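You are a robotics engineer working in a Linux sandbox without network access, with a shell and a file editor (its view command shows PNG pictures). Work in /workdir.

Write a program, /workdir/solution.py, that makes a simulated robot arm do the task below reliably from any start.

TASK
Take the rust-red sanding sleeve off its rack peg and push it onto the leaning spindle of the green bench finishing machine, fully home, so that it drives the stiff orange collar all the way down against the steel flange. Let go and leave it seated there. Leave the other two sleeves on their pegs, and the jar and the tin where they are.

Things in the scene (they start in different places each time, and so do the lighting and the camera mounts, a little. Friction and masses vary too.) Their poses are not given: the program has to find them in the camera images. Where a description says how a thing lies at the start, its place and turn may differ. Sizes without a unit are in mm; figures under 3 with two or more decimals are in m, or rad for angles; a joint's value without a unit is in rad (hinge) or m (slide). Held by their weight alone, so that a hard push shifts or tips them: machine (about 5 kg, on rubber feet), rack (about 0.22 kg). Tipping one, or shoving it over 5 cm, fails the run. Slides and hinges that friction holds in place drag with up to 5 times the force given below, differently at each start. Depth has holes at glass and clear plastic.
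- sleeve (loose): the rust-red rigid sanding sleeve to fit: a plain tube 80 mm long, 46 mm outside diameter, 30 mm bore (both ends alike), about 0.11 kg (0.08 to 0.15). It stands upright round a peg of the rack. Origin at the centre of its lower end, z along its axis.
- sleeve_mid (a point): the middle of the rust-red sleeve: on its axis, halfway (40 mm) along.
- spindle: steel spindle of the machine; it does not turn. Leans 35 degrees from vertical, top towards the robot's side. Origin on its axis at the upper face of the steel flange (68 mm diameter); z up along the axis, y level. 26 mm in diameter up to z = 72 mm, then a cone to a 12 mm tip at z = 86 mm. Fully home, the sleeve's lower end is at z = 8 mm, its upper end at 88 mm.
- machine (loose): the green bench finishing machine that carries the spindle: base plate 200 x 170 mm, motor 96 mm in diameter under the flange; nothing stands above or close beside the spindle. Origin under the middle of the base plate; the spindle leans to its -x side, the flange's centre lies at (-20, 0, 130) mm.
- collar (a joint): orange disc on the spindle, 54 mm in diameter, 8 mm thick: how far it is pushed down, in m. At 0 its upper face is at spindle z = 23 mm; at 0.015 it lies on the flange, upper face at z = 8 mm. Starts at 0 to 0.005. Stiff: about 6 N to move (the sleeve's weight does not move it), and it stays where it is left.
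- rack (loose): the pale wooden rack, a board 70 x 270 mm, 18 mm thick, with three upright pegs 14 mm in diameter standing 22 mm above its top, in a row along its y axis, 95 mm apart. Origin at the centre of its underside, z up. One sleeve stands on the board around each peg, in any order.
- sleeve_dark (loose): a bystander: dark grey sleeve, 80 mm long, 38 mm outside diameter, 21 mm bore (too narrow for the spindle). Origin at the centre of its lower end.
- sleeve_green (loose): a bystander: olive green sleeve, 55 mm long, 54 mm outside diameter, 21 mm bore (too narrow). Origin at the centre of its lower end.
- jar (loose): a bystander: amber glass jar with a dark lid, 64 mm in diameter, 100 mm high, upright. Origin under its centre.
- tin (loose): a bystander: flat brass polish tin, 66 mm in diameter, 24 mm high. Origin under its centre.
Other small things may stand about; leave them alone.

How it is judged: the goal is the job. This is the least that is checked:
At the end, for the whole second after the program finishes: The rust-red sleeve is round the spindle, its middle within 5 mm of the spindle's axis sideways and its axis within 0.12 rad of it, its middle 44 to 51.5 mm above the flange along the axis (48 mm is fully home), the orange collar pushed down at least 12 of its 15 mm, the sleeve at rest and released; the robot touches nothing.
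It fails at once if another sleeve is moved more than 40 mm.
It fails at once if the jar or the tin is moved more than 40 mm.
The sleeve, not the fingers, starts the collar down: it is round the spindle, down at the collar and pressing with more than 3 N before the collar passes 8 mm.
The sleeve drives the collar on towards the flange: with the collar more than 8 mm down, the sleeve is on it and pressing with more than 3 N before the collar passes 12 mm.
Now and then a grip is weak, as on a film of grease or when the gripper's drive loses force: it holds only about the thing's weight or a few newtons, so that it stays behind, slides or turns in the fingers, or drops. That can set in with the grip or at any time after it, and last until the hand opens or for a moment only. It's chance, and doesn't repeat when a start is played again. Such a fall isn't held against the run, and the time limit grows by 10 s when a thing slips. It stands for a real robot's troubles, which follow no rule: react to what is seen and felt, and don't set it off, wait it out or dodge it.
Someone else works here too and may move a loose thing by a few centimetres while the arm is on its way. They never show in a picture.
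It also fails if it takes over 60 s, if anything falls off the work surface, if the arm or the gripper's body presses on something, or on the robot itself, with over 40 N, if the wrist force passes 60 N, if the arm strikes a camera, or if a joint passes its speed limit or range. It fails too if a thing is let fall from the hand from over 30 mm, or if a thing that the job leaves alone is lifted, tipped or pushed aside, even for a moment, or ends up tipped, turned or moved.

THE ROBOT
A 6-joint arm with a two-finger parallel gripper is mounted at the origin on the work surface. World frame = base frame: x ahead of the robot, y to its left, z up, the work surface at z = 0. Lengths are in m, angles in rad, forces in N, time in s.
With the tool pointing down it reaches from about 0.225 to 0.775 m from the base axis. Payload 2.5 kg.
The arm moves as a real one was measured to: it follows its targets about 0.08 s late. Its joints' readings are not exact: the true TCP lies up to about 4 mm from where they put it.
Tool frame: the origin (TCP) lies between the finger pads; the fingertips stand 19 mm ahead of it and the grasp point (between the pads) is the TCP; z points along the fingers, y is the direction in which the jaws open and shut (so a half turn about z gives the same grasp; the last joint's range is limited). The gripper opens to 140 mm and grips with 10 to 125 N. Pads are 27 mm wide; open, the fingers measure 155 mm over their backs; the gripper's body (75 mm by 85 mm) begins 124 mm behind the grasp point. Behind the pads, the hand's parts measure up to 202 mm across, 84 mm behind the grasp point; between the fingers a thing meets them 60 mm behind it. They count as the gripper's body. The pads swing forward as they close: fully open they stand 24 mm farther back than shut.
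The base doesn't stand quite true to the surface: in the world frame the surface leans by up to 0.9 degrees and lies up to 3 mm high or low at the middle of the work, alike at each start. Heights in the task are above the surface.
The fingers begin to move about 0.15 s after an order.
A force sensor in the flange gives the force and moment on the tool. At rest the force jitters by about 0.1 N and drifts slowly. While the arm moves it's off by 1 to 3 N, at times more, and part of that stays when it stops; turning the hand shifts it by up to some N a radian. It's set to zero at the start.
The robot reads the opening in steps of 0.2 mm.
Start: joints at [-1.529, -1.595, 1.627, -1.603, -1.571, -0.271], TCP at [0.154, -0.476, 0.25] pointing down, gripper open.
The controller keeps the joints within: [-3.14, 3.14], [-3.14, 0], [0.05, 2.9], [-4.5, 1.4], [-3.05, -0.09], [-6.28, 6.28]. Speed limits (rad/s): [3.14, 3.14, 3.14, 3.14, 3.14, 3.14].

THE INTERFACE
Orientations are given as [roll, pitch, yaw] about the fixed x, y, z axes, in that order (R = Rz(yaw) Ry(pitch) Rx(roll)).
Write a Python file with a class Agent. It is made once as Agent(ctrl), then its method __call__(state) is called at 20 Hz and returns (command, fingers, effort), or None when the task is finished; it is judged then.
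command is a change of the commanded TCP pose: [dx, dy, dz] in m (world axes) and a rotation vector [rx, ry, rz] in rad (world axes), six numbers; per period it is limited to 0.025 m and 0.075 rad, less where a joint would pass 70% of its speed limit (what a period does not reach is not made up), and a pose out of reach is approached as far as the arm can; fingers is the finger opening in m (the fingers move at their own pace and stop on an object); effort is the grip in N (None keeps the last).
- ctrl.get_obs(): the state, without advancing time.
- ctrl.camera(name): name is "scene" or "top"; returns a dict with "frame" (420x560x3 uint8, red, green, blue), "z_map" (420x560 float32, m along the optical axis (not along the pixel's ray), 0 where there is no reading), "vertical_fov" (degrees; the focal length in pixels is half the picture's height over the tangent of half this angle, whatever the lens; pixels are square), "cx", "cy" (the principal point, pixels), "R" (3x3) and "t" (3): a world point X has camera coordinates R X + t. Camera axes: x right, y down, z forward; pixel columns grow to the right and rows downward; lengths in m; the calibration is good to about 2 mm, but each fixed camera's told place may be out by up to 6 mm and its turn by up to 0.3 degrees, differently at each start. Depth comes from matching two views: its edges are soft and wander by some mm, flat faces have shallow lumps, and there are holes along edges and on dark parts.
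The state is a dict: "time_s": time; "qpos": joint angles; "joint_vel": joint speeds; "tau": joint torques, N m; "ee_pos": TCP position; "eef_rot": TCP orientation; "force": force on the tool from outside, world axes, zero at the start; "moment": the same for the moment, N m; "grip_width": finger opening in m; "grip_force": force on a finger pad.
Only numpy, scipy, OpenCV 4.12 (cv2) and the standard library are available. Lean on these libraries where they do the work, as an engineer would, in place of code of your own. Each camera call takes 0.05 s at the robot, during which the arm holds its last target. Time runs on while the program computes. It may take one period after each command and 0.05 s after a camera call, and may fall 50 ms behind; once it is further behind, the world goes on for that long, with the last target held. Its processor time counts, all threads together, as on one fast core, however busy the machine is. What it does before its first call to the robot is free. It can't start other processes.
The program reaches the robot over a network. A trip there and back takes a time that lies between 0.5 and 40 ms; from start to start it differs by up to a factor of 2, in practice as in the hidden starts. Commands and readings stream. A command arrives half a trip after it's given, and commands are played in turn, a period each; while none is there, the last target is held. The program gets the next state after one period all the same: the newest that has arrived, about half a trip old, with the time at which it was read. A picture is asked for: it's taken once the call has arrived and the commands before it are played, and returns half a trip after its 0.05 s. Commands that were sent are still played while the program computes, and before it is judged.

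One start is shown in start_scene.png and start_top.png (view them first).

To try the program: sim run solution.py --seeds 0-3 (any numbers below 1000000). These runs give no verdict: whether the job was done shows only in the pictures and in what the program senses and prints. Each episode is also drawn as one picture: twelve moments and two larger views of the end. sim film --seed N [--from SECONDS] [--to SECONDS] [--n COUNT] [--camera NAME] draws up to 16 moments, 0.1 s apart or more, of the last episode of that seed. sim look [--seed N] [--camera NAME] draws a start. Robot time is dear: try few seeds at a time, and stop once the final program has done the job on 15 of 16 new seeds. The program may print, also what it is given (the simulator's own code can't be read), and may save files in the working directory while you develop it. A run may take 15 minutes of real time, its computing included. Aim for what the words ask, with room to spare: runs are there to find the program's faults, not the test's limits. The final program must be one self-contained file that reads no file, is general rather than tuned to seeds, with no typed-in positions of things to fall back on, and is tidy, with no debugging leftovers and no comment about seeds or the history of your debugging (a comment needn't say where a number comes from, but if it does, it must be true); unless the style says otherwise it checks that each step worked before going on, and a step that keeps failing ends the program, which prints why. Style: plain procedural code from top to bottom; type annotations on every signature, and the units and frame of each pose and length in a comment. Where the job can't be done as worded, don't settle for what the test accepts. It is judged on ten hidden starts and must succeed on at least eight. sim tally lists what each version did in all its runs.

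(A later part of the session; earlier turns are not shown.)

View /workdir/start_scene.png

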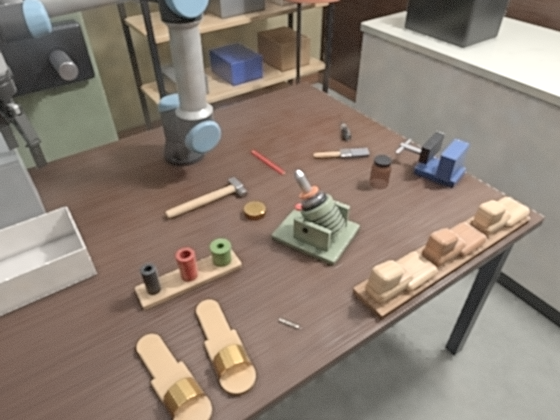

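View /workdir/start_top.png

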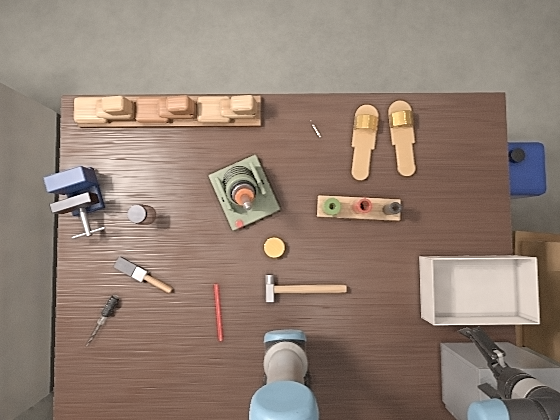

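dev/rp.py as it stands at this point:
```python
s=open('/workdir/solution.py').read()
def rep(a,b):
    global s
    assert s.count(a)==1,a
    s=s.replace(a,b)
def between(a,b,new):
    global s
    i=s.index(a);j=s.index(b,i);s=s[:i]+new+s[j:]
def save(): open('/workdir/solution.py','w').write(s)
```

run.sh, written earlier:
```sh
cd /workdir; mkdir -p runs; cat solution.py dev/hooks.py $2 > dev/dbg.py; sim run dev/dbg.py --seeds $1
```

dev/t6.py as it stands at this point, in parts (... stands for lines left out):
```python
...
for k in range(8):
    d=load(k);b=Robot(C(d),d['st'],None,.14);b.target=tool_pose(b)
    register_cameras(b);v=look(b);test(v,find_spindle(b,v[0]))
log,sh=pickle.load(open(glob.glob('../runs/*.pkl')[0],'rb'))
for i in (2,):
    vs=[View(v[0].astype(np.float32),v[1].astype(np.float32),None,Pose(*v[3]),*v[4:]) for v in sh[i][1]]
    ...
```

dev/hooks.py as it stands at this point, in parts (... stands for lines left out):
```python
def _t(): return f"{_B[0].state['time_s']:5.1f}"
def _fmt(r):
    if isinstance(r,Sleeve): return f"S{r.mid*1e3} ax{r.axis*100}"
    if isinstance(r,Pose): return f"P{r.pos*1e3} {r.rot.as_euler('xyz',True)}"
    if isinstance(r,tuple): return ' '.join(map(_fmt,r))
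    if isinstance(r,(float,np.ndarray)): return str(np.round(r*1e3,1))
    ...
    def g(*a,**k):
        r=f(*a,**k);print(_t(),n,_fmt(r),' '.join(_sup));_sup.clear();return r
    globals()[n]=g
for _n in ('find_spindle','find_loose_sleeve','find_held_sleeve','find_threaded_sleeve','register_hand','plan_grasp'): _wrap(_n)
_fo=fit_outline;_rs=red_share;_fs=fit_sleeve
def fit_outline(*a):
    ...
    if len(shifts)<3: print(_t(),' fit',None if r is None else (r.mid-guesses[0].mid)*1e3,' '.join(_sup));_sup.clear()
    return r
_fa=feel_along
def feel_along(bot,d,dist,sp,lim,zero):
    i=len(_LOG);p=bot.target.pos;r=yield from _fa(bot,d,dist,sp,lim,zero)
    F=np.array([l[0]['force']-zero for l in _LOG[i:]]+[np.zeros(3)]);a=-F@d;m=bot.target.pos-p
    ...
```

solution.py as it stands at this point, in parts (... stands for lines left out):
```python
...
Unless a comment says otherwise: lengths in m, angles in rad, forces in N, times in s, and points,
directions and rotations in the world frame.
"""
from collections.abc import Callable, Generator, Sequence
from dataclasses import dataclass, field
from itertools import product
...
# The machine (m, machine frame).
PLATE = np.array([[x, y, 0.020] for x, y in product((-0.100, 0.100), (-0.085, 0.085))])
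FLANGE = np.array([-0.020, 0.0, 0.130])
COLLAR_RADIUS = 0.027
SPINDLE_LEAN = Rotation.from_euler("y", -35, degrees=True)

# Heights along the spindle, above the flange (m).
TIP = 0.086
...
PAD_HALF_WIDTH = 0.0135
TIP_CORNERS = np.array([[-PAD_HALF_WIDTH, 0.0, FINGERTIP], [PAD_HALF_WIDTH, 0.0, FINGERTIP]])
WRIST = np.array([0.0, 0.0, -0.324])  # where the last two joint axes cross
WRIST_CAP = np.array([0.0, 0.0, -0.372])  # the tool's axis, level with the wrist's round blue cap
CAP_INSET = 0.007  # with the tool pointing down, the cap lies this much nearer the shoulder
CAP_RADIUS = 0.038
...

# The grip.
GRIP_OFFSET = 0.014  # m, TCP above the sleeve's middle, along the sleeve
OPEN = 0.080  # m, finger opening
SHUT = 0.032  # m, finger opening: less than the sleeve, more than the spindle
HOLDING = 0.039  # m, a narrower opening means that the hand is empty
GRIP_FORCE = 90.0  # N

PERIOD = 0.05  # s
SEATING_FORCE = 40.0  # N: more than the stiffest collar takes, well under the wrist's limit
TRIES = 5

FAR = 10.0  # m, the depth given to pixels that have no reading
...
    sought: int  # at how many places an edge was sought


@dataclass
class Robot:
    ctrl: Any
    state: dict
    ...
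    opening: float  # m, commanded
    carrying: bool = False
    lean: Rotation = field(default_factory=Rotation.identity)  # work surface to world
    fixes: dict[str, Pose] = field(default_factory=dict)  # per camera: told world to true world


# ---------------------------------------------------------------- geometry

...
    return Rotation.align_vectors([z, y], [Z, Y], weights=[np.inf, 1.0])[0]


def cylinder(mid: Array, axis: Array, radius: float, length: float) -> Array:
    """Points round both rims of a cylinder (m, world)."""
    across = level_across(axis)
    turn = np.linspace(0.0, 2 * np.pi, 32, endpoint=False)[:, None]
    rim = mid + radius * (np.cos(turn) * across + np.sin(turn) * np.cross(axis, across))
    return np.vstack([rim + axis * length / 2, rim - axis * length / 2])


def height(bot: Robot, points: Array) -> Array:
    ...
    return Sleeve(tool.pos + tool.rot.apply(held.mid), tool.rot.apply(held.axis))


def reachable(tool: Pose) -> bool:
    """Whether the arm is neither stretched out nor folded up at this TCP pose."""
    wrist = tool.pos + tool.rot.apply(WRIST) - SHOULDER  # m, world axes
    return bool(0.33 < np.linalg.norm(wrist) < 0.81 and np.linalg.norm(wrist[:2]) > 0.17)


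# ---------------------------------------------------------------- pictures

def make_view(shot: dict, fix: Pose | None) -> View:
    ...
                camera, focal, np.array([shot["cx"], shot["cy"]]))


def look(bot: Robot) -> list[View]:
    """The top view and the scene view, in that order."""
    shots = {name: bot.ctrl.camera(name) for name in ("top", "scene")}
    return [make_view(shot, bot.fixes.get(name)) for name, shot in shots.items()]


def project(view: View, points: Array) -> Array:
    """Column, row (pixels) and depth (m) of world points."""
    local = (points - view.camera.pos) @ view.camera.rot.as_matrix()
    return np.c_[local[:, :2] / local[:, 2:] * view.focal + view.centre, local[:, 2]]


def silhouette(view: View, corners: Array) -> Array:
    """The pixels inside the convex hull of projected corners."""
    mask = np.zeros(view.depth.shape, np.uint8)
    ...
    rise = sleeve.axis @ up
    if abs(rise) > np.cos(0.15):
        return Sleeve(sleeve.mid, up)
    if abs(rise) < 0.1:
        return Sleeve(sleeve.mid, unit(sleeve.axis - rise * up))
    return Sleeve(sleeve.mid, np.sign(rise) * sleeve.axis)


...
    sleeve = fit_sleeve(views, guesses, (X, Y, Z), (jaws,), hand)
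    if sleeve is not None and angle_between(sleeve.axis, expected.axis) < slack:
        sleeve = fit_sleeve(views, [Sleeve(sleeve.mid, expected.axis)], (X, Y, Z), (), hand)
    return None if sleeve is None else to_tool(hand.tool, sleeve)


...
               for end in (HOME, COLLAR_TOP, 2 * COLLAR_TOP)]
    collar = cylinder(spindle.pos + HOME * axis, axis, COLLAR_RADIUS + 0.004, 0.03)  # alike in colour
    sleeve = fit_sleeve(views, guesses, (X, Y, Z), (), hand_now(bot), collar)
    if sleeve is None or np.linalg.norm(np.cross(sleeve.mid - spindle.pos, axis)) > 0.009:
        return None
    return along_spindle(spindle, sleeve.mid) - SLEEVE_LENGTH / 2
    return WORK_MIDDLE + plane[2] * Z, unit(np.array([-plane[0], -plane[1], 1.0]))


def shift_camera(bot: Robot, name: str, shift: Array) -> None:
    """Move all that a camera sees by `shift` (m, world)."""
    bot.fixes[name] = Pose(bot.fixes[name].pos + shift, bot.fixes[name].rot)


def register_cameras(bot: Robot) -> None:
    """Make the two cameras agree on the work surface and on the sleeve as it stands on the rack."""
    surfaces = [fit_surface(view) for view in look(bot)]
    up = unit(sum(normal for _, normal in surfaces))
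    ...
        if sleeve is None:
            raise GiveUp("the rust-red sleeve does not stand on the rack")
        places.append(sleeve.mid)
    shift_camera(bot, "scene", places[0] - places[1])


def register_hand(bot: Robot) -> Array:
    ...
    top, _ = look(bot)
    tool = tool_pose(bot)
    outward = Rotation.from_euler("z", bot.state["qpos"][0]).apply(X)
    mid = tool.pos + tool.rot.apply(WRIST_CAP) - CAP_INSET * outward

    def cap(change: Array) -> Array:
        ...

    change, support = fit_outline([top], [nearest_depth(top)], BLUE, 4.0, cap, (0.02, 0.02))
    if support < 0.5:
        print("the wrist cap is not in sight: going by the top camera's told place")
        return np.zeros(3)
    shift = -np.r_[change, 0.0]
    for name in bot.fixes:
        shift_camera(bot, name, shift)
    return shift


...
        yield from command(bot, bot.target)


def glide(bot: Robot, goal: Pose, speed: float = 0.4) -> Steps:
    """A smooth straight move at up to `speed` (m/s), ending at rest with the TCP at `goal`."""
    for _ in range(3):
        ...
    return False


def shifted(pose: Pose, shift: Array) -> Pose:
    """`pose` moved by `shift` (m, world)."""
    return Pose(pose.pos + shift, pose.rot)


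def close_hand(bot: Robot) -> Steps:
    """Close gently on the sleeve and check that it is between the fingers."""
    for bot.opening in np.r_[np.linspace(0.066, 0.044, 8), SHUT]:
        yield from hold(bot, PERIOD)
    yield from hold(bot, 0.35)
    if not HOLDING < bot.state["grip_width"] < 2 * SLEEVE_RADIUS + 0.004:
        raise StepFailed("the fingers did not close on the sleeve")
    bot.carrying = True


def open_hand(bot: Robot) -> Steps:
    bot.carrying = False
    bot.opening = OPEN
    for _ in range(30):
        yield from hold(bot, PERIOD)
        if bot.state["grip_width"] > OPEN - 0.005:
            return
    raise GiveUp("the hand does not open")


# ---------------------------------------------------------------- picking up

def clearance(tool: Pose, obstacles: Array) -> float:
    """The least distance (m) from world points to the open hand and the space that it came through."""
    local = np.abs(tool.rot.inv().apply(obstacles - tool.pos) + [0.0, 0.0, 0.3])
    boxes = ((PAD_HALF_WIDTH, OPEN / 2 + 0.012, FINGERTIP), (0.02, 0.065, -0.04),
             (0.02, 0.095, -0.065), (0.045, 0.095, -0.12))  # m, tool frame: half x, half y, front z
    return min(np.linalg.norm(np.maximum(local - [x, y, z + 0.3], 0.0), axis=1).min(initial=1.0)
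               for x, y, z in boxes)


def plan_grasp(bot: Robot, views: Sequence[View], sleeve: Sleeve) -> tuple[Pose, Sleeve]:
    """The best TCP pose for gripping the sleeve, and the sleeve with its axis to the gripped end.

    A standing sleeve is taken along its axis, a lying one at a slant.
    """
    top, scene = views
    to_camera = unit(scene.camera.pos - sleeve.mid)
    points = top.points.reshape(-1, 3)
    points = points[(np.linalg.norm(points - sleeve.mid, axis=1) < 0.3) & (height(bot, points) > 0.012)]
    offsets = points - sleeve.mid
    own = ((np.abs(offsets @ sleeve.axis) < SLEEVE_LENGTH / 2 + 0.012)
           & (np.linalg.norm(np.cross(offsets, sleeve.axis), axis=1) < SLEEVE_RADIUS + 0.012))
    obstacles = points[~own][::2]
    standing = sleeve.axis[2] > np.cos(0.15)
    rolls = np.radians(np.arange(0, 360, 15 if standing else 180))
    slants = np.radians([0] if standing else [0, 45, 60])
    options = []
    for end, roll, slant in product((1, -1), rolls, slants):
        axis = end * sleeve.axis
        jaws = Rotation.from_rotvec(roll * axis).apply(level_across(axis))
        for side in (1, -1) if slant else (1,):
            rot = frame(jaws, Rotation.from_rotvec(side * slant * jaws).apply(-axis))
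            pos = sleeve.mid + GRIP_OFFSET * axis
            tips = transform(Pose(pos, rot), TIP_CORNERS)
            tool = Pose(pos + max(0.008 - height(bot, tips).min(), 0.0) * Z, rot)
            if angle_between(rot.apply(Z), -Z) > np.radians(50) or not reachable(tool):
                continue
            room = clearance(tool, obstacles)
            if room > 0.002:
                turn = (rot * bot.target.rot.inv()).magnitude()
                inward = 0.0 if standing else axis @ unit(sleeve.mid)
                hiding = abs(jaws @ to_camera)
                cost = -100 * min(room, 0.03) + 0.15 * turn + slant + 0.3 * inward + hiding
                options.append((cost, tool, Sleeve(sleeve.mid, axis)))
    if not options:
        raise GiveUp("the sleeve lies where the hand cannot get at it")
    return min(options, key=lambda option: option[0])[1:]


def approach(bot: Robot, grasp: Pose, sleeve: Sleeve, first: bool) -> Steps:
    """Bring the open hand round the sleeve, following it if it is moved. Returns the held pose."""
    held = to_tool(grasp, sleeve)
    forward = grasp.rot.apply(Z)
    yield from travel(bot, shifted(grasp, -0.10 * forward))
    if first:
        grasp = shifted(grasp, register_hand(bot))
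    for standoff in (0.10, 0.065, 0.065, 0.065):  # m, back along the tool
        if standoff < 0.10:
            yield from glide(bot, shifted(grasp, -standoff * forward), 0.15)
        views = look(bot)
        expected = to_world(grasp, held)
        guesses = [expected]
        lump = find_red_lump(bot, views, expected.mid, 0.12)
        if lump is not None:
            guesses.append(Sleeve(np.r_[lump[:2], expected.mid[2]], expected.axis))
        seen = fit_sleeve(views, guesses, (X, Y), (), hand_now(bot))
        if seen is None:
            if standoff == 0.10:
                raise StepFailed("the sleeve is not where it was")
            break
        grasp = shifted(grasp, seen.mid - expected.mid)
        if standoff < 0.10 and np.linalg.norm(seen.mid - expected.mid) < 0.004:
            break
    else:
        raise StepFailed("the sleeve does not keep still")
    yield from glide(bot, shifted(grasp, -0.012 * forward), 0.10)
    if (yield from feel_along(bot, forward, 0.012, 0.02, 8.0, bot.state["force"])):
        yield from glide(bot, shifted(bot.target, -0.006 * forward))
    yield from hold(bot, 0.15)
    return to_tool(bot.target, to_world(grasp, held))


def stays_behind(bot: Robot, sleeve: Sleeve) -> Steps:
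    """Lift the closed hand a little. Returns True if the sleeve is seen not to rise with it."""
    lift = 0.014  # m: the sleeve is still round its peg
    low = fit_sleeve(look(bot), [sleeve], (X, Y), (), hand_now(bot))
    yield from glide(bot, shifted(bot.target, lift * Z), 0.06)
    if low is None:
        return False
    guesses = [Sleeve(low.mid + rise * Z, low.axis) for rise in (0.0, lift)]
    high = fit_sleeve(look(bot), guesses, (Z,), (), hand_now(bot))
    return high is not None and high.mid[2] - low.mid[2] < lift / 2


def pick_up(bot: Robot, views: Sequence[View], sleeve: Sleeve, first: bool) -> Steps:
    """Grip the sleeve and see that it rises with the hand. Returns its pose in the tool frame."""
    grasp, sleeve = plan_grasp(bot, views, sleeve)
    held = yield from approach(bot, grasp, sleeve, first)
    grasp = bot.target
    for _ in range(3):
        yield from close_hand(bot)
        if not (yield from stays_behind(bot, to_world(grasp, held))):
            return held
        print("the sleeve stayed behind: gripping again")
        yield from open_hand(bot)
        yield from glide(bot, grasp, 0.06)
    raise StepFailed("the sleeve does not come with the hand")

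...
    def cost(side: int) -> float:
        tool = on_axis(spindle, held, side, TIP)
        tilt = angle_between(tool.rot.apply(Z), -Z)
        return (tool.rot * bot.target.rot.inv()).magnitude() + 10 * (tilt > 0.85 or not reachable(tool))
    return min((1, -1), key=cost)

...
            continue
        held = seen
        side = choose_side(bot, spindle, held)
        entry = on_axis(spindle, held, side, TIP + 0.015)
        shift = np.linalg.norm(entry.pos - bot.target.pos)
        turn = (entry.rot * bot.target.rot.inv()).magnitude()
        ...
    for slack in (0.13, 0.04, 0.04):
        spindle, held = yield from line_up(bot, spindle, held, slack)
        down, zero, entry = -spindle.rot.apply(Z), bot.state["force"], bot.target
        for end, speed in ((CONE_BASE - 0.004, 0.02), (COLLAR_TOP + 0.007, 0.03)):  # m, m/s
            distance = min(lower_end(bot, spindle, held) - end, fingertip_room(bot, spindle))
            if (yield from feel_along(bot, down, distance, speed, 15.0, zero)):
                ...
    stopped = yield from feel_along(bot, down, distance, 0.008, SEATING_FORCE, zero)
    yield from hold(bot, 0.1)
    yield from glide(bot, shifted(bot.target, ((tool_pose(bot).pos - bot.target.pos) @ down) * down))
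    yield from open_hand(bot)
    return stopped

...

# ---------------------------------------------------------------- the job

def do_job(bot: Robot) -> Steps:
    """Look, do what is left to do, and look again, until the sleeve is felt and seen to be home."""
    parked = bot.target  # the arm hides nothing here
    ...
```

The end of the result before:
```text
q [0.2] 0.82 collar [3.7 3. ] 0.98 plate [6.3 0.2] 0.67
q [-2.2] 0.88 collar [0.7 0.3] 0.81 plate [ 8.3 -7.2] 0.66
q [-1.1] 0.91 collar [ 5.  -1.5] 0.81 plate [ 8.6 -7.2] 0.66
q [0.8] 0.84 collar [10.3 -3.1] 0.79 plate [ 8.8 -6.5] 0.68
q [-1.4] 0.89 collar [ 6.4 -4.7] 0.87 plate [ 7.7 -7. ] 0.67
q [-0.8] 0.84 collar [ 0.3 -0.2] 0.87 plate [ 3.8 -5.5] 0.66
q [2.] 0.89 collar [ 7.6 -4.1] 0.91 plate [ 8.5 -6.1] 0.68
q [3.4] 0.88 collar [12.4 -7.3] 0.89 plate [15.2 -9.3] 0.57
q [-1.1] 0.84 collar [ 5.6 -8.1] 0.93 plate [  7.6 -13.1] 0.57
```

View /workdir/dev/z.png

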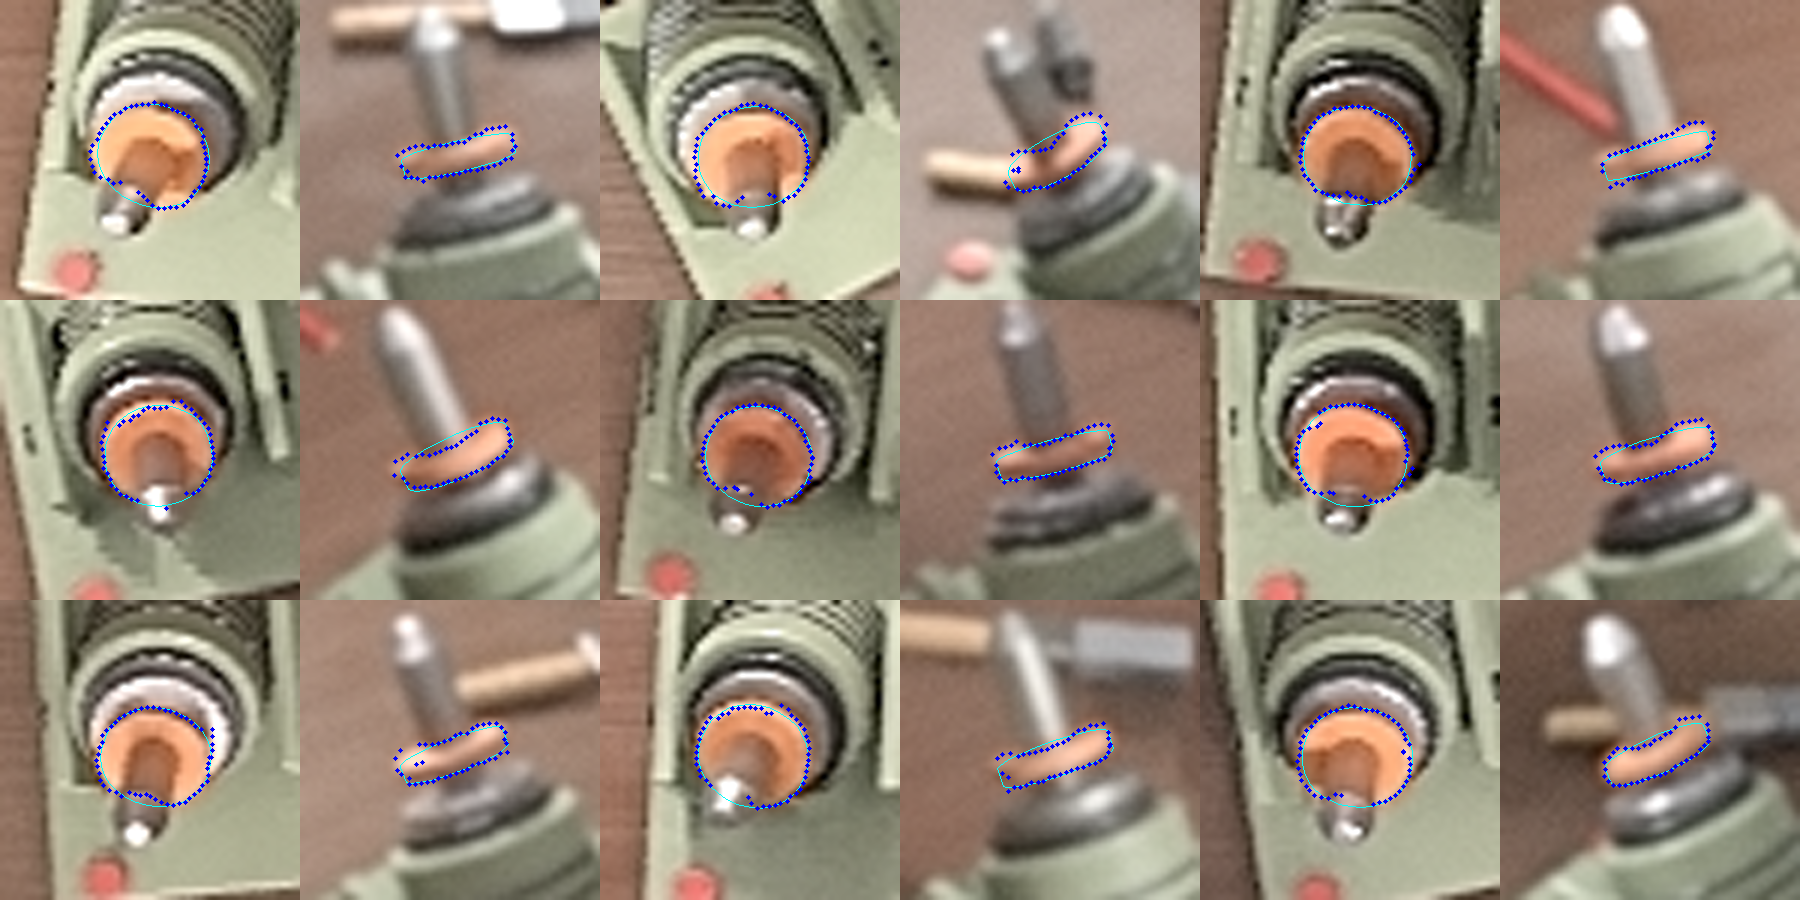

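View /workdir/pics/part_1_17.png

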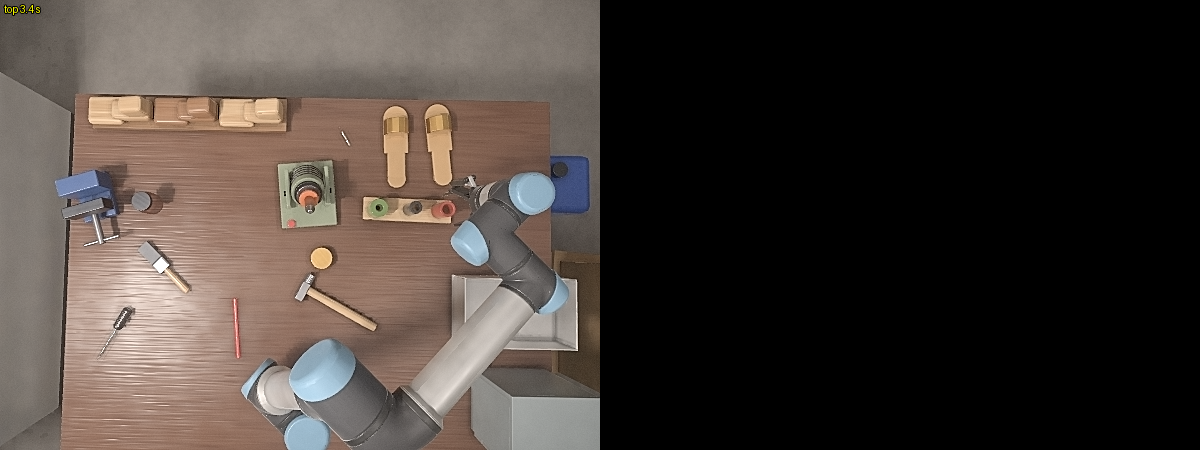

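```bash
cd /workdir/dev; cat > t7.py <<'E'
import sys,pickle,glob;sys.path.insert(0,'/workdir')
from solution import *
np.set_printoptions(precision=1,suppress=True,linewidth=200)
log,sh=pickle.load(open(glob.glob('../runs/*.pkl')[0],'rb'))
D=[]
for i in (4,5,6):
    v=sh[i][1][0];D.append((View(v[0].astype(np.float32),v[1].astype(np.float32),None,Pose(*v[3]),*v[4:]),Pose(*sh[i][5][0])))
_,pics=pickle.load(open('e1.pkl','rb'))
for n in('h0.17','h0.068'):
    st,c=pics[n];D.append((make_view(c[0],Pose(-.0053*Z,Rotation.identity())),Pose(st['ee_pos'],Rotation.from_euler('xyz',st['eef_rot']))))
for zt,rt,zb,rb in [(.378,.038,.366,.038),(.378,.037,.358,.037),(.38,.034,.36,.038),(.38,.034,.366,.038),(.379,.035,.354,.038),(.38,.032,.37,.038),(.376,.036,.36,.0375)]:
    o=[]
    for v,t in D:
        V=np.vstack([cylinder(t.pos+zt*Z,Z,rt,0)[:32],cylinder(t.pos+zb*Z,Z,rb,0)[:32]])
        c,s=fit_outline([v],[nearest_depth(v)],BLUE,4,lambda c:V+np.r_[c,0],(.02,.02));o.append(f'{c*1e3} {s:.2f}')
    print(zt,rt,zb,rb,*o)
E
python3 t7.py; sed -n '/^# -* motion/,$p' ../solution.py | head -5
```

```text
0.378 0.038 0.366 0.038 [-2.3  5.1] 0.73 [-2.1  4.9] 0.78 [-2.3  4.9] 0.88 [1.6 1.8] 1.00 [1.8 1. ] 1.00
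0.378 0.037 0.358 0.037 [-2.7  3.9] 0.73 [-2.6  3.5] 0.75 [-2.8  3.5] 0.79 [1.3 0.9] 0.99 [1.7 0.3] 0.99
0.38 0.034 0.36 0.038 [-2.8  1.6] 0.81 [-2.8  1.2] 0.85 [-2.9  1.3] 0.86 [ 1.1 -1.3] 0.90 [ 1.3 -2. ] 0.95
0.38 0.034 0.366 0.038 [-3.3  2. ] 0.82 [-3.1  1.9] 0.79 [-3.3  1.8] 0.80 [ 0.9 -0.8] 0.83 [ 1.4 -1.1] 0.93
0.379 0.035 0.354 0.038 [-2.9  2.1] 0.72 [-2.9  1.2] 0.70 [-3.   1.3] 0.78 [ 1.3 -1.1] 0.98 [ 1.6 -1.8] 0.96
0.38 0.032 0.37 0.038 [-3.7  1.3] 0.74 [-3.4  2.6] 0.72 [-3.6  2.1] 0.78 [1.1 0.3] 0.86 [ 1.5 -0.1] 0.97
0.376 0.036 0.36 0.0375 [-3.2  1.5] 0.81 [-2.9  1.6] 0.84 [-3.2  1.6] 0.84 [ 1.2 -0.4] 0.91 [ 1.5 -1. ] 0.96
# ---------------------------------------------------------------- motion

def command(bot: Robot, target: Pose) -> Steps:
    """One period towards `target`; notices when a carried sleeve has left the hand."""
    change = np.r_[target.pos - bot.target.pos, (target.rot * bot.target.rot.inv()).as_rotvec()]
```

```bash
cd /workdir/dev; cat > ed5.py <<'E'
from rp import *
import rp
between("WRIST_CAP =","SHOULDER",'''CAP_RIMS = ((0.036, -0.376), (0.0375, -0.360))  # radius and z of the wrist's tapered blue cap
CAP_INSET = 0.005  # with the tool pointing down, the cap lies this far off its axis, towards the base
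''')
rep('''def cylinder(mid: Array, axis: Array, radius: float, length: float) -> Array:
    """Points round both rims of a cylinder (m, world)."""
    across = level_across(axis)
    turn = np.linspace(0.0, 2 * np.pi, 32, endpoint=False)[:, None]
    rim = mid + radius * (np.cos(turn) * across + np.sin(turn) * np.cross(axis, across))
    return np.vstack([rim + axis * length / 2, rim - axis * length / 2])
''','''def circle(mid: Array, axis: Array, radius: float) -> Array:
    """Points round a circle (m, in the frame of `mid` and `axis`)."""
    across = level_across(axis)
    turn = np.linspace(0.0, 2 * np.pi, 32, endpoint=False)[:, None]
    return mid + radius * (np.cos(turn) * across + np.sin(turn) * np.cross(axis, across))


def cylinder(mid: Array, axis: Array, radius: float, length: float) -> Array:
    """Points round both rims of a cylinder (m, in the frame of `mid` and `axis`)."""
    return np.vstack([circle(mid + end * length / 2 * axis, axis, radius) for end in (1, -1)])


def shifted(pose: Pose, shift: Array) -> Pose:
    """`pose` moved by `shift` (m, world)."""
    return Pose(pose.pos + shift, pose.rot)


def swung(pose: Pose, swing: float) -> Pose:
    """`pose` turned by `swing` (rad) about the robot's base axis."""
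    turn = Rotation.from_euler("z", swing)
    return Pose(turn.apply(pose.pos), turn * pose.rot)


def split_move(start: Pose, goal: Pose) -> tuple[float, Array, Array]:
    """A move as a swing about the base (rad), and the shift (m) and turn (rad) that are left."""
    swing = float(np.arctan2(goal.pos[1], goal.pos[0]) - np.arctan2(start.pos[1], start.pos[0]))
    rest = swung(goal, -swing)
    return swing, rest.pos - start.pos, (rest.rot * start.rot.inv()).as_rotvec()


def turn_cost(bot: Robot, goal: Pose) -> float:
    """How far (rad) the hand must turn to reach `goal`; much more if that winds up the last joint."""
    swing, _, turn = split_move(bot.target, goal)
    last_joint = bot.state["qpos"][5] + turn @ bot.target.rot.apply(Z)
    return float(np.linalg.norm(turn + swing * Z) + 20 * (abs(last_joint) > 5.5))
''')
rep('''def shifted(pose: Pose, shift: Array) -> Pose:
    """`pose` moved by `shift` (m, world)."""
    return Pose(pose.pos + shift, pose.rot)


def close_hand''','def close_hand')
between("def reachable(","# -----",'''def reachable(tool: Pose) -> bool:
    """Whether the arm is neither stretched out nor folded up at this TCP pose."""
    wrist = transform(tool, WRIST) - SHOULDER  # m, world axes
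    return bool(0.30 < np.linalg.norm(wrist) < 0.83 and np.linalg.norm(wrist[:2]) > 0.2)


''')
rep("""  # per camera: told world to true world
""","""  # per camera: told world to true world
    scene_drift: Drift | None = None
""")
rep('''@dataclass
class Robot''','''class Drift(NamedTuple):
    """An error of the scene camera that grows from nothing at `start` to `error` at `end`."""
    start: Array  # m, world
    end: Array  # m, world
    error: Array  # m, world


@dataclass
class Robot''')
between("def look(","def project(",'''def look(bot: Robot) -> list[View]:
    """The top view and the scene view, in that order, made to agree near the hand."""
    shots = {name: bot.ctrl.camera(name) for name in ("top", "scene")}
    fixes = dict(bot.fixes)
    if bot.scene_drift is not None:
        start, end, error = bot.scene_drift
        span = (end - start)[:2]
        share = np.clip((bot.target.pos - start)[:2] @ span / (span @ span), 0.0, 1.0)
        fixes["scene"] = shifted(fixes["scene"], -share * error)
    return [make_view(shot, fixes.get(name)) for name, shot in shots.items()]


''')
rep("BLUE = np","ORANGE = np.array([1.0, 0.0, -1.0], np.float32)\nBLUE = np")
rep("COLLAR_RADIUS = 0.027\n","COLLAR_RADIUS = 0.027\nCOLLAR_THICKNESS = 0.008\n")
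between("def shift_camera(","def register_cameras(","")
rep('''def register_cameras(bot: Robot) -> None:
    """Make the two cameras agree on the work surface and on the sleeve as it stands on the rack."""''','''def scene_error_at_collar(views: Sequence[View], spindle: Pose) -> Array:
    """By how much (m, world) the scene camera sees the collar away from where the top one does."""
    top, scene = views
    axis = spindle.rot.apply(Z)
    mid = spindle.pos + (COLLAR_TOP - 0.0025 - COLLAR_THICKNESS / 2) * axis  # half way in its range
    collar = cylinder(mid, axis, COLLAR_RADIUS - 0.001, COLLAR_THICKNESS)
    rise, _ = fit_outline([top], [nearest_depth(top)], ORANGE, 5.0,
                          lambda trial: collar + trial * axis, (0.003,))
    collar += np.clip(rise, -0.0025, 0.0025) * axis
    error, support = fit_outline([scene], [nearest_depth(scene)], ORANGE, 4.0,
                                 lambda trial: collar + np.r_[trial, 0.0], (0.01, 0.01))
    if support < 0.6:
        print("the collar is not clear in the scene view: going by the rack alone")
        return np.zeros(3)
    return np.r_[error, 0.0]


def register_cameras(bot: Robot) -> None:
    """Make the two cameras agree on the work surface, the sleeve on its rack, and the collar."""''')
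rep('''    shift_camera(bot, "scene", places[0] - places[1])
''','''    bot.fixes["scene"] = shifted(bot.fixes["scene"], places[0] - places[1])
    views = look(bot)
    spindle = find_spindle(bot, views[0])
    if spindle is None:
        raise GiveUp("the machine is not in sight")
    bot.scene_drift = Drift(places[0], transform(spindle, TIP * Z), scene_error_at_collar(views, spindle))
''')
between("    mid = tool.pos + tool.rot.apply(WRIST_CAP)","        print(\"the wrist cap",'''    rims = np.vstack([circle(z * Z, Z, radius) for radius, z in CAP_RIMS])  # m, tool frame
    cap = transform(tool, rims) - CAP_INSET * outward
    change, support = fit_outline([top], [nearest_depth(top)], BLUE, 4.0,
                                  lambda trial: cap + np.r_[trial, 0.0], (0.02, 0.02))
    if support < 0.4:
''')
rep('''    for name in bot.fixes:
        shift_camera(bot, name, shift)
''','''    bot.fixes = {name: shifted(fix, shift) for name, fix in bot.fixes.items()}
''')
rep('''    if abs(rise) < 0.1:
        return Sleeve(sleeve.mid, unit(sleeve.axis - rise * up))
''','''    if abs(rise) < 0.15 and height(bot, sleeve.mid) < SLEEVE_RADIUS + 0.006:
        lying = Sleeve(at_height(bot, sleeve.mid, SLEEVE_RADIUS), unit(sleeve.axis - rise * up))
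        return fit_sleeve(views[:1], [lying], (X, Y), (Z,)) or lying
''')
rep('''    return None if sleeve is None else to_tool(hand.tool, sleeve)''','''    if sleeve is None or np.linalg.norm(sleeve.mid - hand.tool.pos) > 0.07:
        return None
    return to_tool(hand.tool, sleeve)''')
rep("axis)) > 0.009:","axis)) > 0.015:")
between("def glide(","def feel_along(",'''def glide(bot: Robot, goal: Pose, speed: float = 0.45) -> Steps:
    """A smooth move at up to `speed` (m/s), curving round the base, that ends at rest at `goal`."""
    for _ in range(3):
        start = bot.target
        swing, shift, turn = split_move(start, goal)
        length = np.hypot(np.linalg.norm(shift), swing * np.linalg.norm((start.pos + shift / 2)[:2]))
        turning = max(np.linalg.norm(turn + swing * Z) / 1.3, np.linalg.norm(turn) / 1.8, abs(swing) / 1.3)
        seconds = np.pi / 2 * max(length / speed, turning, np.sqrt(2 * length / ACCELERATION))
        periods = int(seconds / PERIOD) + 1
        for share in (1 - np.cos(np.pi * np.arange(1, periods + 1) / periods)) / 2:
            between = Pose(start.pos + share * shift, Rotation.from_rotvec(share * turn) * start.rot)
            yield from command(bot, swung(between, share * swing))
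        yield from hold(bot, 0.25)
        tool = tool_pose(bot)
        if np.linalg.norm(tool.pos - goal.pos) < 0.002 and (tool.rot * goal.rot.inv()).magnitude() < 0.01:
            return
        yield from hold(bot, 0.2)
        bot.target = tool_pose(bot)  # what the controller did not reach is not made up
    raise GiveUp("the arm cannot reach the pose it needs")


def overhead(pose: Pose) -> Pose:
    """`pose` raised to the travel height."""
    return shifted(pose, (TRAVEL_HEIGHT - pose.pos[2]) * Z)


def travel(bot: Robot, goal: Pose) -> Steps:
    """Move to `goal` by way of the travel height."""
    if bot.target.pos[2] < TRAVEL_HEIGHT - 0.04:
        yield from glide(bot, overhead(bot.target), 0.3)
    if goal.pos[2] < TRAVEL_HEIGHT - 0.04:
        yield from glide(bot, overhead(goal))
    yield from glide(bot, goal)


def park(bot: Robot, parked: Pose) -> Steps:
    """Go back to the start, with the jaws whichever way round is nearer."""
    flipped = Pose(parked.pos, parked.rot * Rotation.from_euler("z", np.pi))
    yield from travel(bot, min((parked, flipped), key=lambda pose: turn_cost(bot, pose)))


''')
rep("PERIOD = 0.05  # s\n","PERIOD = 0.05  # s\nACCELERATION = 1.2  # m/s^2\n")
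rep("OPEN = 0.080  # m, finger opening\n","OPEN = 0.080  # m, finger opening\nNARROW = 0.062  # m, finger opening where room is short\nSTANDOFF = 0.10  # m, back along the tool from the grasp, where the hand hides little\n")
between("def close_hand(","def stays_behind(",'''def close_hand(bot: Robot) -> Steps:
    """Close gently on the sleeve and check that it is between the fingers."""
    for opening in (*np.linspace(NARROW, 2 * SLEEVE_RADIUS - 0.002, 8), SHUT):
        bot.opening = float(opening)
        yield from hold(bot, PERIOD)
    yield from hold(bot, 0.35)
    if not HOLDING < bot.state["grip_width"] < 2 * SLEEVE_RADIUS + 0.004:
        raise StepFailed("the fingers did not close on the sleeve")
    bot.carrying = True


def open_hand(bot: Robot, opening: float) -> Steps:
    """Open to `opening` (m) and check that the fingers got there."""
    bot.carrying = False
    bot.opening = opening
    for _ in range(30):
        yield from hold(bot, PERIOD)
        if bot.state["grip_width"] > opening - 0.005:
            return
    raise GiveUp("the hand does not open")


# ---------------------------------------------------------------- picking up

def clearance(hand: Hand, obstacles: Array) -> float:
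    """The least distance (m) from world points to the hand and the space that it came through.

    It is negative where they overlap.
    """
    local = hand.tool.rot.inv().apply(obstacles - hand.tool.pos)
    local[:, :2] = np.abs(local[:, :2])
    back = hand.opening / 2 + 0.008
    boxes = ((PAD_HALF_WIDTH, back, FINGERTIP), (0.02, back + 0.015, -0.04),
             (0.02, back + 0.045, -0.065), (0.045, back + 0.045, -0.12))  # m, tool: half x, half y, front z
    gaps = local[:, None] - boxes
    distances = np.linalg.norm(np.maximum(gaps, 0.0), axis=2) + np.minimum(gaps.max(axis=2), 0.0)
    return float(distances.min(initial=1.0))


def obstacles_around(bot: Robot, top: View, sleeve: Sleeve) -> Array:
    """Points (m, world) of the things that stand near the sleeve."""
    points = top.points.reshape(-1, 3)
    points = points[(np.linalg.norm(points - sleeve.mid, axis=1) < 0.25) & (height(bot, points) > 0.012)]
    offsets = points - sleeve.mid
    own = ((np.abs(offsets @ sleeve.axis) < SLEEVE_LENGTH / 2 + 0.012)
           & (np.linalg.norm(np.cross(offsets, sleeve.axis), axis=1) < SLEEVE_RADIUS + 0.012))
    return points[~own][::2]


def grasps_of(bot: Robot, sleeve: Sleeve) -> Iterator[tuple[float, Hand, Sleeve]]:
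    """Ways to grip the sleeve: each with its cost, and the sleeve with its axis to the gripped end.

    A standing sleeve is taken along its axis. A lying one is taken at a slant with level jaws, so
    that the hand need not lie flat either here or at the spindle.
    """
    if sleeve.axis[2] > np.cos(0.15):
        for roll in np.radians(np.arange(0, 360, 15)):
            rot = frame(np.array([np.cos(roll), np.sin(roll), 0.0]), -sleeve.axis)
            yield 0.0, Hand(Pose(sleeve.mid + GRIP_OFFSET * sleeve.axis, rot), OPEN), sleeve
        return
    for end, side, slant in product((1, -1), (1, -1), np.radians([0, 45, 60])):
        axis = end * sleeve.axis
        across = level_across(axis)
        rot = frame(side * across, Rotation.from_rotvec(-slant * across).apply(-axis))
        for offset, floor, opening in product((GRIP_OFFSET, 0.002), (0.007, 0.013), (OPEN, NARROW)):  # m
            tool = Pose(sleeve.mid + offset * axis, rot)
            tool = shifted(tool, max(floor - height(bot, transform(tool, TIP_CORNERS)).min(), 0.0) * Z)
            cost = slant + 0.3 * axis @ unit(sleeve.mid) + 50 * floor - 10 * offset - 10 * opening
            yield cost, Hand(tool, opening), Sleeve(sleeve.mid, axis)


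def plan_grasp(bot: Robot, views: Sequence[View], sleeve: Sleeve) -> tuple[Hand, Sleeve]:
    """The grasp that is within reach, has most room and leaves the sleeve best in sight."""
    top, scene = views
    obstacles = obstacles_around(bot, top, sleeve)
    to_camera = unit(scene.camera.pos - sleeve.mid)
    options = []
    for cost, hand, gripped in grasps_of(bot, sleeve):
        forward = hand.tool.rot.apply(Z)
        ready = shifted(hand.tool, -STANDOFF * forward)
        if angle_between(forward, -Z) > 0.87 or not all(map(reachable, (hand.tool, ready, overhead(ready)))):
            continue
        room = clearance(hand, obstacles)
        if room > -0.003:  # the depth map's edges are soft
            hiding = abs(hand.tool.rot.apply(Y) @ to_camera)
            options.append((cost - 100 * min(room, 0.03) + 0.15 * turn_cost(bot, ready) + hiding, hand, gripped))
    if not options:
        raise GiveUp("the sleeve lies where the hand cannot get at it")
    return min(options, key=lambda option: option[0])[1:]


def approach(bot: Robot, grasp: Pose, sleeve: Sleeve, first: bool) -> Steps:
    """Bring the open hand round the sleeve, following it if it is moved. Returns the held pose."""
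    held = to_tool(grasp, sleeve)
    forward = grasp.rot.apply(Z)
    yield from travel(bot, shifted(grasp, -STANDOFF * forward))
    if first:
        grasp = shifted(grasp, register_hand(bot))
    for close_by in (False, True, True, True):
        if close_by:
            yield from glide(bot, shifted(grasp, -0.06 * forward), 0.15)
        views = look(bot)
        expected = to_world(grasp, held)
        guesses = [expected]
        lump = find_red_lump(bot, views, expected.mid, 0.12)
        if lump is not None:
            guesses.append(Sleeve(np.r_[lump[:2], expected.mid[2]], expected.axis))
        seen = fit_sleeve(views, guesses, (X, Y), (), hand_now(bot))
        shift = np.zeros(3) if seen is None else seen.mid - expected.mid  # unseen: the arm hides it
        grasp = shifted(grasp, shift)
        if close_by and np.linalg.norm(shift) < 0.004:
            break
    else:
        raise StepFailed("the sleeve does not keep still")
    low = height(bot, grasp.pos) < 2 * SLEEVE_RADIUS
    careful = 0.030 if low else 0.010  # m: the stretch in which a finger could meet something
    yield from glide(bot, shifted(grasp, -careful * forward), 0.10)
    if (yield from feel_along(bot, forward, careful, 0.015, 8.0, bot.state["force"])):
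        yield from glide(bot, shifted(bot.target, -0.006 * forward))
    yield from hold(bot, 0.15)
    return to_tool(bot.target, to_world(grasp, held))


''')
rep("Generator, Sequence","Generator, Iterator, Sequence")
rep('''    grasp, sleeve = plan_grasp(bot, views, sleeve)
    held = yield from approach(bot, grasp, sleeve, first)
''','''    hand, sleeve = plan_grasp(bot, views, sleeve)
    bot.opening = hand.opening
    held = yield from approach(bot, hand.tool, sleeve, first)
''')
rep('''        yield from open_hand(bot)
        yield from glide(bot, grasp, 0.06)''','''        yield from open_hand(bot, hand.opening)
        yield from glide(bot, grasp, 0.06)''')
rep('''        return (tool.rot * bot.target.rot.inv()).magnitude() + 10 * (tilt > 0.85 or not reachable(tool))''','''        return turn_cost(bot, tool) + 10 * (tilt > 0.8)''')
rep("TIP + 0.015)","TIP + 0.012)")
rep("(CONE_BASE - 0.004, 0.02)","(CONE_BASE - 0.004, 0.015)")
rep("(COLLAR_TOP + 0.007, 0.03)","(COLLAR_TOP + 0.006, 0.025)")
rep("    yield from open_hand(bot)\n    return stopped","    yield from open_hand(bot, OPEN)\n    return stopped")
between("def do_job(","class Agent",'''def survey(bot: Robot) -> tuple[list[View], Pose, float | None]:
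    """New views, the spindle, and the height (m) of the sleeve's lower end on it, if it is there."""
    views = look(bot)
    spindle = find_spindle(bot, views[0])
    if spindle is None:
        raise GiveUp("the machine is not in sight")
    return views, spindle, find_threaded_sleeve(bot, views, spindle)


def do_job(bot: Robot) -> Steps:
    """Look, do what is left to do, and look again, until the sleeve is felt and seen to be home."""
    parked = bot.target  # the arm hides nothing here
    register_cameras(bot)
    stopped = False
    for attempt in range(TRIES + 1):
        views, spindle, end = survey(bot)
        if end is None and np.linalg.norm(bot.target.pos - parked.pos) > 0.01:
            yield from park(bot, parked)
            views, spindle, end = survey(bot)
        if stopped and end is not None and end < HOME + 0.0035:
            print(f"the sleeve is home, its lower end seen {1000 * end:.1f} mm above the flange")
            return
        if attempt == TRIES:
            break
        try:
            if end is None:
                sleeve = find_loose_sleeve(bot, views)
                if sleeve is None:
                    raise StepFailed("the sleeve is not in sight")
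                held = yield from pick_up(bot, views, sleeve, attempt == 0)
                spindle, held = yield from thread(bot, spindle, held)
            else:
                print("the sleeve is on the spindle but not known to be home: pushing again")
                held = yield from regrip(bot, spindle, end)
            stopped = yield from push_home(bot, spindle, held)
            yield from withdraw(bot, spindle)
        except StepFailed as failure:
            print(failure)
            stopped = False
            yield from open_hand(bot, OPEN)
            yield from park(bot, parked)
    raise GiveUp(f"the sleeve is not home after {TRIES} tries")


''')
save()
E
python3 ed5.py; sed -i "s/'register_hand','plan_grasp'/'register_hand','plan_grasp','scene_error_at_collar'/; s/if isinstance(r,Pose)/if isinstance(r,Hand): return _fmt(r.tool)+f' open {r.opening}'\n    if isinstance(r,Pose)/" hooks.py; rm ../runs/*;  bash run.sh 20-20 | grep -v -e drawn; bash run.sh 17-17 | grep -v -e drawn;  bash run.sh 8-11 dev/inj_drop.py | grep -v "^      [0-9]\.[0-9]"
```

```text
seed 20: ran (27.03 s, 0.42 s of it while the program computed)
  peaks (forces smoothed over 0.04 s; joint_speed as a share of its limit): {'wrist_N': 42.11, 'joint_speed': 0.56}; upsets: ['machine was moved 26 mm at 12.8 s']
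  printed:
      0.0  fit [-4.5 -4.9  0. ] 0.70 0.70 s0.73
      0.0  fit [-1.8  2.6  0. ] 0.89 0.91 s0.93
      0.0 find_spindle P[545.7 262.8 130.1] [  0.1 -34.7  10.8] 0.94 0.46
      0.0 scene_error_at_collar [ 5.4 -8.1  0. ] 0.84 0.93
      0.0 find_spindle P[545.7 262.9 130.1] [  0.1 -34.7  10.7] 0.95 0.46
      0.0 find_threaded_sleeve None 0.18 0.10 0.08 s0.00
      0.0 find_loose_sleeve S[ 460.  -393.5   57.7] ax[  0.5  -0.1 100. ] 0.85 0.69 0.86 0.35 0.65 s0.87
      0.0 plan_grasp P[ 460.  -393.6   71.7] [179.7   0.1 -90. ] open 0.08 S[ 460.  -393.5   57.7] ax[  0.5  -0.1 100. ] 
      3.3 register_hand [-1.4  8.9 -0. ] 0.81
      3.3  fit [-0.5 -0.1  0. ] 0.66 0.66 s0.83
      4.3  fit [0.4 0.2 0. ] 0.63 0.63 s0.76
      6.3  feel 10.0 went 10.0 side 0.0 Fa 0.4 Fl 0.7 False 
      7.2  fit [ 0.9 -0.5  0. ] 0.38 s0.66
      8.0  fit [ 0.   0.  14.2] 0.31 0.31 s0.64
     12.1 find_spindle P[544.4 271.9 130.1] [  0.1 -34.7  10.7] 0.81 0.46
     12.1 find_held_sleeve S[ 1.1  8.5 15.3] ax[   0.   -0. -100.] 0.73 0.73 0.73 0.74 s1.00 0.72 s1.00
     13.1 find_spindle P[523.1 287.6 130.3] [  0.1 -34.7  10.8] 0.81 0.47
     13.1 find_held_sleeve S[ 0.8  9.7 15.6] ax[   0.   -0. -100.] 0.75 0.76 0.75 0.82 s1.00 0.75 s1.00
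     13.9 find_spindle P[523.1 287.5 130.3] [  0.1 -34.7  10.8] 0.82 0.47
     13.9 find_held_sleeve S[ 1.6  9.4 16.2] ax[   0.   -0. -100.] 0.73 0.72 0.72 0.71 s1.00 0.73 s1.00
     16.6  feel 30.0 went 30.0 side 0.0 Fa 1.9 Fl 1.2 False 
     18.3  feel 39.0 went 39.0 side 0.0 Fa 1.3 Fl 3.0 False 
     18.5 find_threaded_sleeve 30.0 0.52 0.52 0.52 s1.00
     23.0  feel 33.0 went 24.2 side 1.0 Fa 41.3 Fl 10.3 True [ 0 -1 -1  0  0 12 12 12 13 13 12 12 12 13 37 36 40 41]
     25.5 find_spindle P[523.9 287.6 130.2] [  0.1 -34.7  10.8] 0.92 0.47
     25.5 find_threaded_sleeve 8.1 0.54 0.53 0.53 s0.95
    the sleeve is home, its lower end seen 8.1 mm above the flange
     25.5 saved /workdir/runs/2188261.pkl
1 run
seed 17: ran (2.16 s, 0.15 s of it while the program computed)
  peaks (forces smoothed over 0.04 s; joint_speed as a share of its limit): {'wrist_N': 0.05, 'joint_speed': 0.0}
  printed:
      0.0  fit [-9.1  6.9  0.1] 0.98 1.00 s0.94
      0.0  fit [ 3.1 -1.2 -0. ] 0.96 0.97 s0.93
      0.0 find_spindle P[612.4  15.2 129.6] [  0.4 -34.8   4.9] 0.97 0.25
      0.0 scene_error_at_collar [ 2.2 -0.   0. ] 0.86 0.88
      0.0 find_spindle P[612.5  15.2 129.6] [  0.4 -34.8   4.9] 0.97 0.24
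      0.0 find_threaded_sleeve None 0.00 0.04 0.05 s0.14
      0.0 find_loose_sleeve S[ 588.2 -384.4   56. ] ax[  0.4  -0.5 100. ] 0.99 0.64 1.00 0.38 0.61 s0.93
    giving up: the sleeve lies where the hand cannot get at it
      0.0 saved /workdir/runs/2188324.pkl
1 run
seed 8: ran (36.93 s, 0.61 s of it while the program computed)
  peaks (forces smoothed over 0.04 s; joint_speed as a share of its limit): {'wrist_N': 36.08, 'joint_speed': 0.57}
  printed:
     11.4 INJECT drop at [540.9  57.5 281.2]
     11.7 GRIPFORCE 8.192760875390377 0.04485
    the sleeve slipped out of the hand
     12.0 GRIPFORCE 0.0 0.037950000000000005
     15.9 find_spindle P[613.1 150.9 130. ] [  0.2 -34.9  20.5] 0.98 0.27
     15.9 find_threaded_sleeve None 0.20 0.13 0.07 s0.00
     15.9  fit [ 0.5 -0.   0. ] 0.92 0.92 0.92 0.89 0.91 s1.00 1.00 s1.00
     15.9 find_loose_sleeve S[317.6  50.5  23.5] ax[95.1 31.  -0.2] 
     15.9 plan_grasp P[319.5  51.2  36.5] [180.   45.1  18.1] open 0.062 S[317.6  50.5  23.5] ax[95.1 31.  -0.2] 
     20.5  fit [-1.1  0.5  0. ] 0.39 0.39 s0.87
     21.3  fit [ 1.5 -0.1  0. ] 0.41 0.41 s0.93
     24.3  feel 30.0 went 30.0 side 0.0 Fa 0.6 Fl 1.0 False 
     25.2  fit [-0.8 -0.1  0. ] 0.35 s0.97
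     26.0  fit [ 0.   0.  13.7] 0.37 0.39 s0.98
     31.8 find_spindle P[613.1 150.9 130. ] [  0.2 -34.9  20.5] 0.89 0.46
     31.8 find_held_sleeve S[5.4 0.6 9.2] ax[ 70.7   0.  -70.7] 0.53 0.40 0.52 0.53 s0.99 0.51 s0.99
     33.9 find_spindle None 0.41 0.47
     33.9 find_held_sleeve None 0.32 0.36 0.32 0.31 s0.35
     34.3 find_spindle None 0.49 0.41
     34.3 find_held_sleeve None 0.32 0.37 0.32 0.34 s0.35
     34.8 find_spindle None 0.41 0.51
     34.8 find_held_sleeve None 0.33 0.33 0.32 0.28 s0.34
     35.2 find_spindle None 0.41 0.47
     35.2 find_held_sleeve None 0.32 0.37 0.33 0.25 s0.34
    giving up: the held sleeve is not seen to stay in line with the spindle
     35.6 saved /workdir/runs/2188971.pkl
seed 9: ran (2.15 s, 0.18 s of it while the program computed)
  peaks (forces smoothed over 0.04 s; joint_speed as a share of its limit): {'wrist_N': 0.05, 'joint_speed': 0.0}
  printed:
    giving up: the sleeve lies where the hand cannot get at it
seed 10: ran (33.8 s, 0.69 s of it while the program computed)
  peaks (forces smoothed over 0.04 s; joint_speed as a share of its limit): {'wrist_N': 36.86, 'joint_speed': 0.51}
  printed:
     10.2 GRIPFORCE 0.0 0.05152
    the sleeve slipped out of the hand
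     10.5 GRIPFORCE 0.0 0.03243
     13.9 find_spindle P[511.9  93.8 130.6] [  0.5 -34.7  -3.4] 0.28 0.97
     13.9 find_threaded_sleeve None 0.10 0.13 0.10 s0.15
     13.9  fit [0.2 0.1 0. ] 0.65 0.80 0.95 0.69 0.52 s0.88 1.00 s1.00
     13.9 find_loose_sleeve S[680.3 -11.8  22.1] ax[85.7 51.4 -0. ] 
     13.9 plan_grasp P[668.3 -19.   29.1] [ 180.   45. -149.] open 0.062 S[680.3 -11.8  22.1] ax[-85.7 -51.4   0. ] 
     18.5  fit [-0.8 -0.1  0. ] 0.92 0.92 s0.88
     19.4  fit [-0.5  0.   0. ] 0.92 0.91 s0.89
     22.4  feel 30.0 went 30.0 side 0.0 Fa 0.7 Fl 1.2 False 
     23.4  fit [-0.5  3.8  0. ] 0.63 s0.85
     24.2  fit [ 0.   0.  13.3] 0.63 0.62 s0.87
     27.2 find_spindle P[511.7  93.8 130.6] [  0.5 -34.7  -3.4] 0.46 0.89
     27.2 find_held_sleeve S[-8.5  2.8 12. ] ax[ 70.7   0.  -70.7] 0.50 0.46 0.47 0.49 s0.85 0.48 s0.84
     29.4 find_spindle P[511.3  94.1 130.6] [  0.5 -34.7  -3.5] 0.46 0.62
     29.4 find_held_sleeve S[19.6 20.2 43.8] ax[ 70.7   0.  -70.7] 0.28 0.28 0.28 0.28 s0.99 0.27 s1.00
     30.5 find_spindle None 0.25 0.16
     30.5 find_held_sleeve S[ 8.6 11.7 32.3] ax[ 70.7   0.  -70.7] 0.29 0.27 0.28 0.29 s0.99 0.27 s0.98
     31.3 find_spindle P[511.3  94.1 130.6] [  0.5 -34.7  -3.5] 0.44 0.59
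     31.3 find_held_sleeve None 0.19 0.26 0.15 0.25 s0.30
     31.8 find_spindle P[511.3  94.2 130.6] [  0.5 -34.7  -3.4] 0.46 0.56
     31.8 find_held_sleeve S[14.8 16.4 37.8] ax[ 70.7   0.  -70.7] 0.29 0.30 0.29 0.30 s0.98 0.26 s0.98
    giving up: the held sleeve is not seen to stay in line with the spindle
     32.5 saved /workdir/runs/2188892.pkl
seed 11: ran (16.32 s, 0.36 s of it while the program computed)
  peaks (forces smoothed over 0.04 s; joint_speed as a share of its limit): {'wrist_N': 36.64, 'joint_speed': 0.4}
  printed:
     10.5 INJECT drop at [ 431.7 -108.2  281.3]
     10.6 GRIPFORCE 93.76801684807191 0.042550000000000004
     10.7 GRIPFORCE 0.0 0.05129
    the sleeve slipped out of the hand
     11.1 GRIPFORCE 0.0 0.03243
     14.6 find_spindle P[486.   68.  130.3] [  0.1 -34.5  -7.4] 0.26 0.97
     14.6 find_threaded_sleeve None 0.19 0.20 0.20 s0.19
     14.6  fit [0.1 1.5 0. ] 1.00 0.71 0.98 0.97 0.97 s1.00 0.97 s1.00
     14.6 find_loose_sleeve S[216.3  40.6  25.4] ax[-39.9  91.7   0.6] 
    giving up: the sleeve lies where the hand cannot get at it
     14.6 saved /workdir/runs/2188642.pkl
seed 8 drawn, picture: /workdir/pics/film_42_8.png
seed 10 drawn, picture: /workdir/pics/film_42_10.png
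seed 11 drawn, picture: /workdir/pics/film_42_11.png
4 run
```

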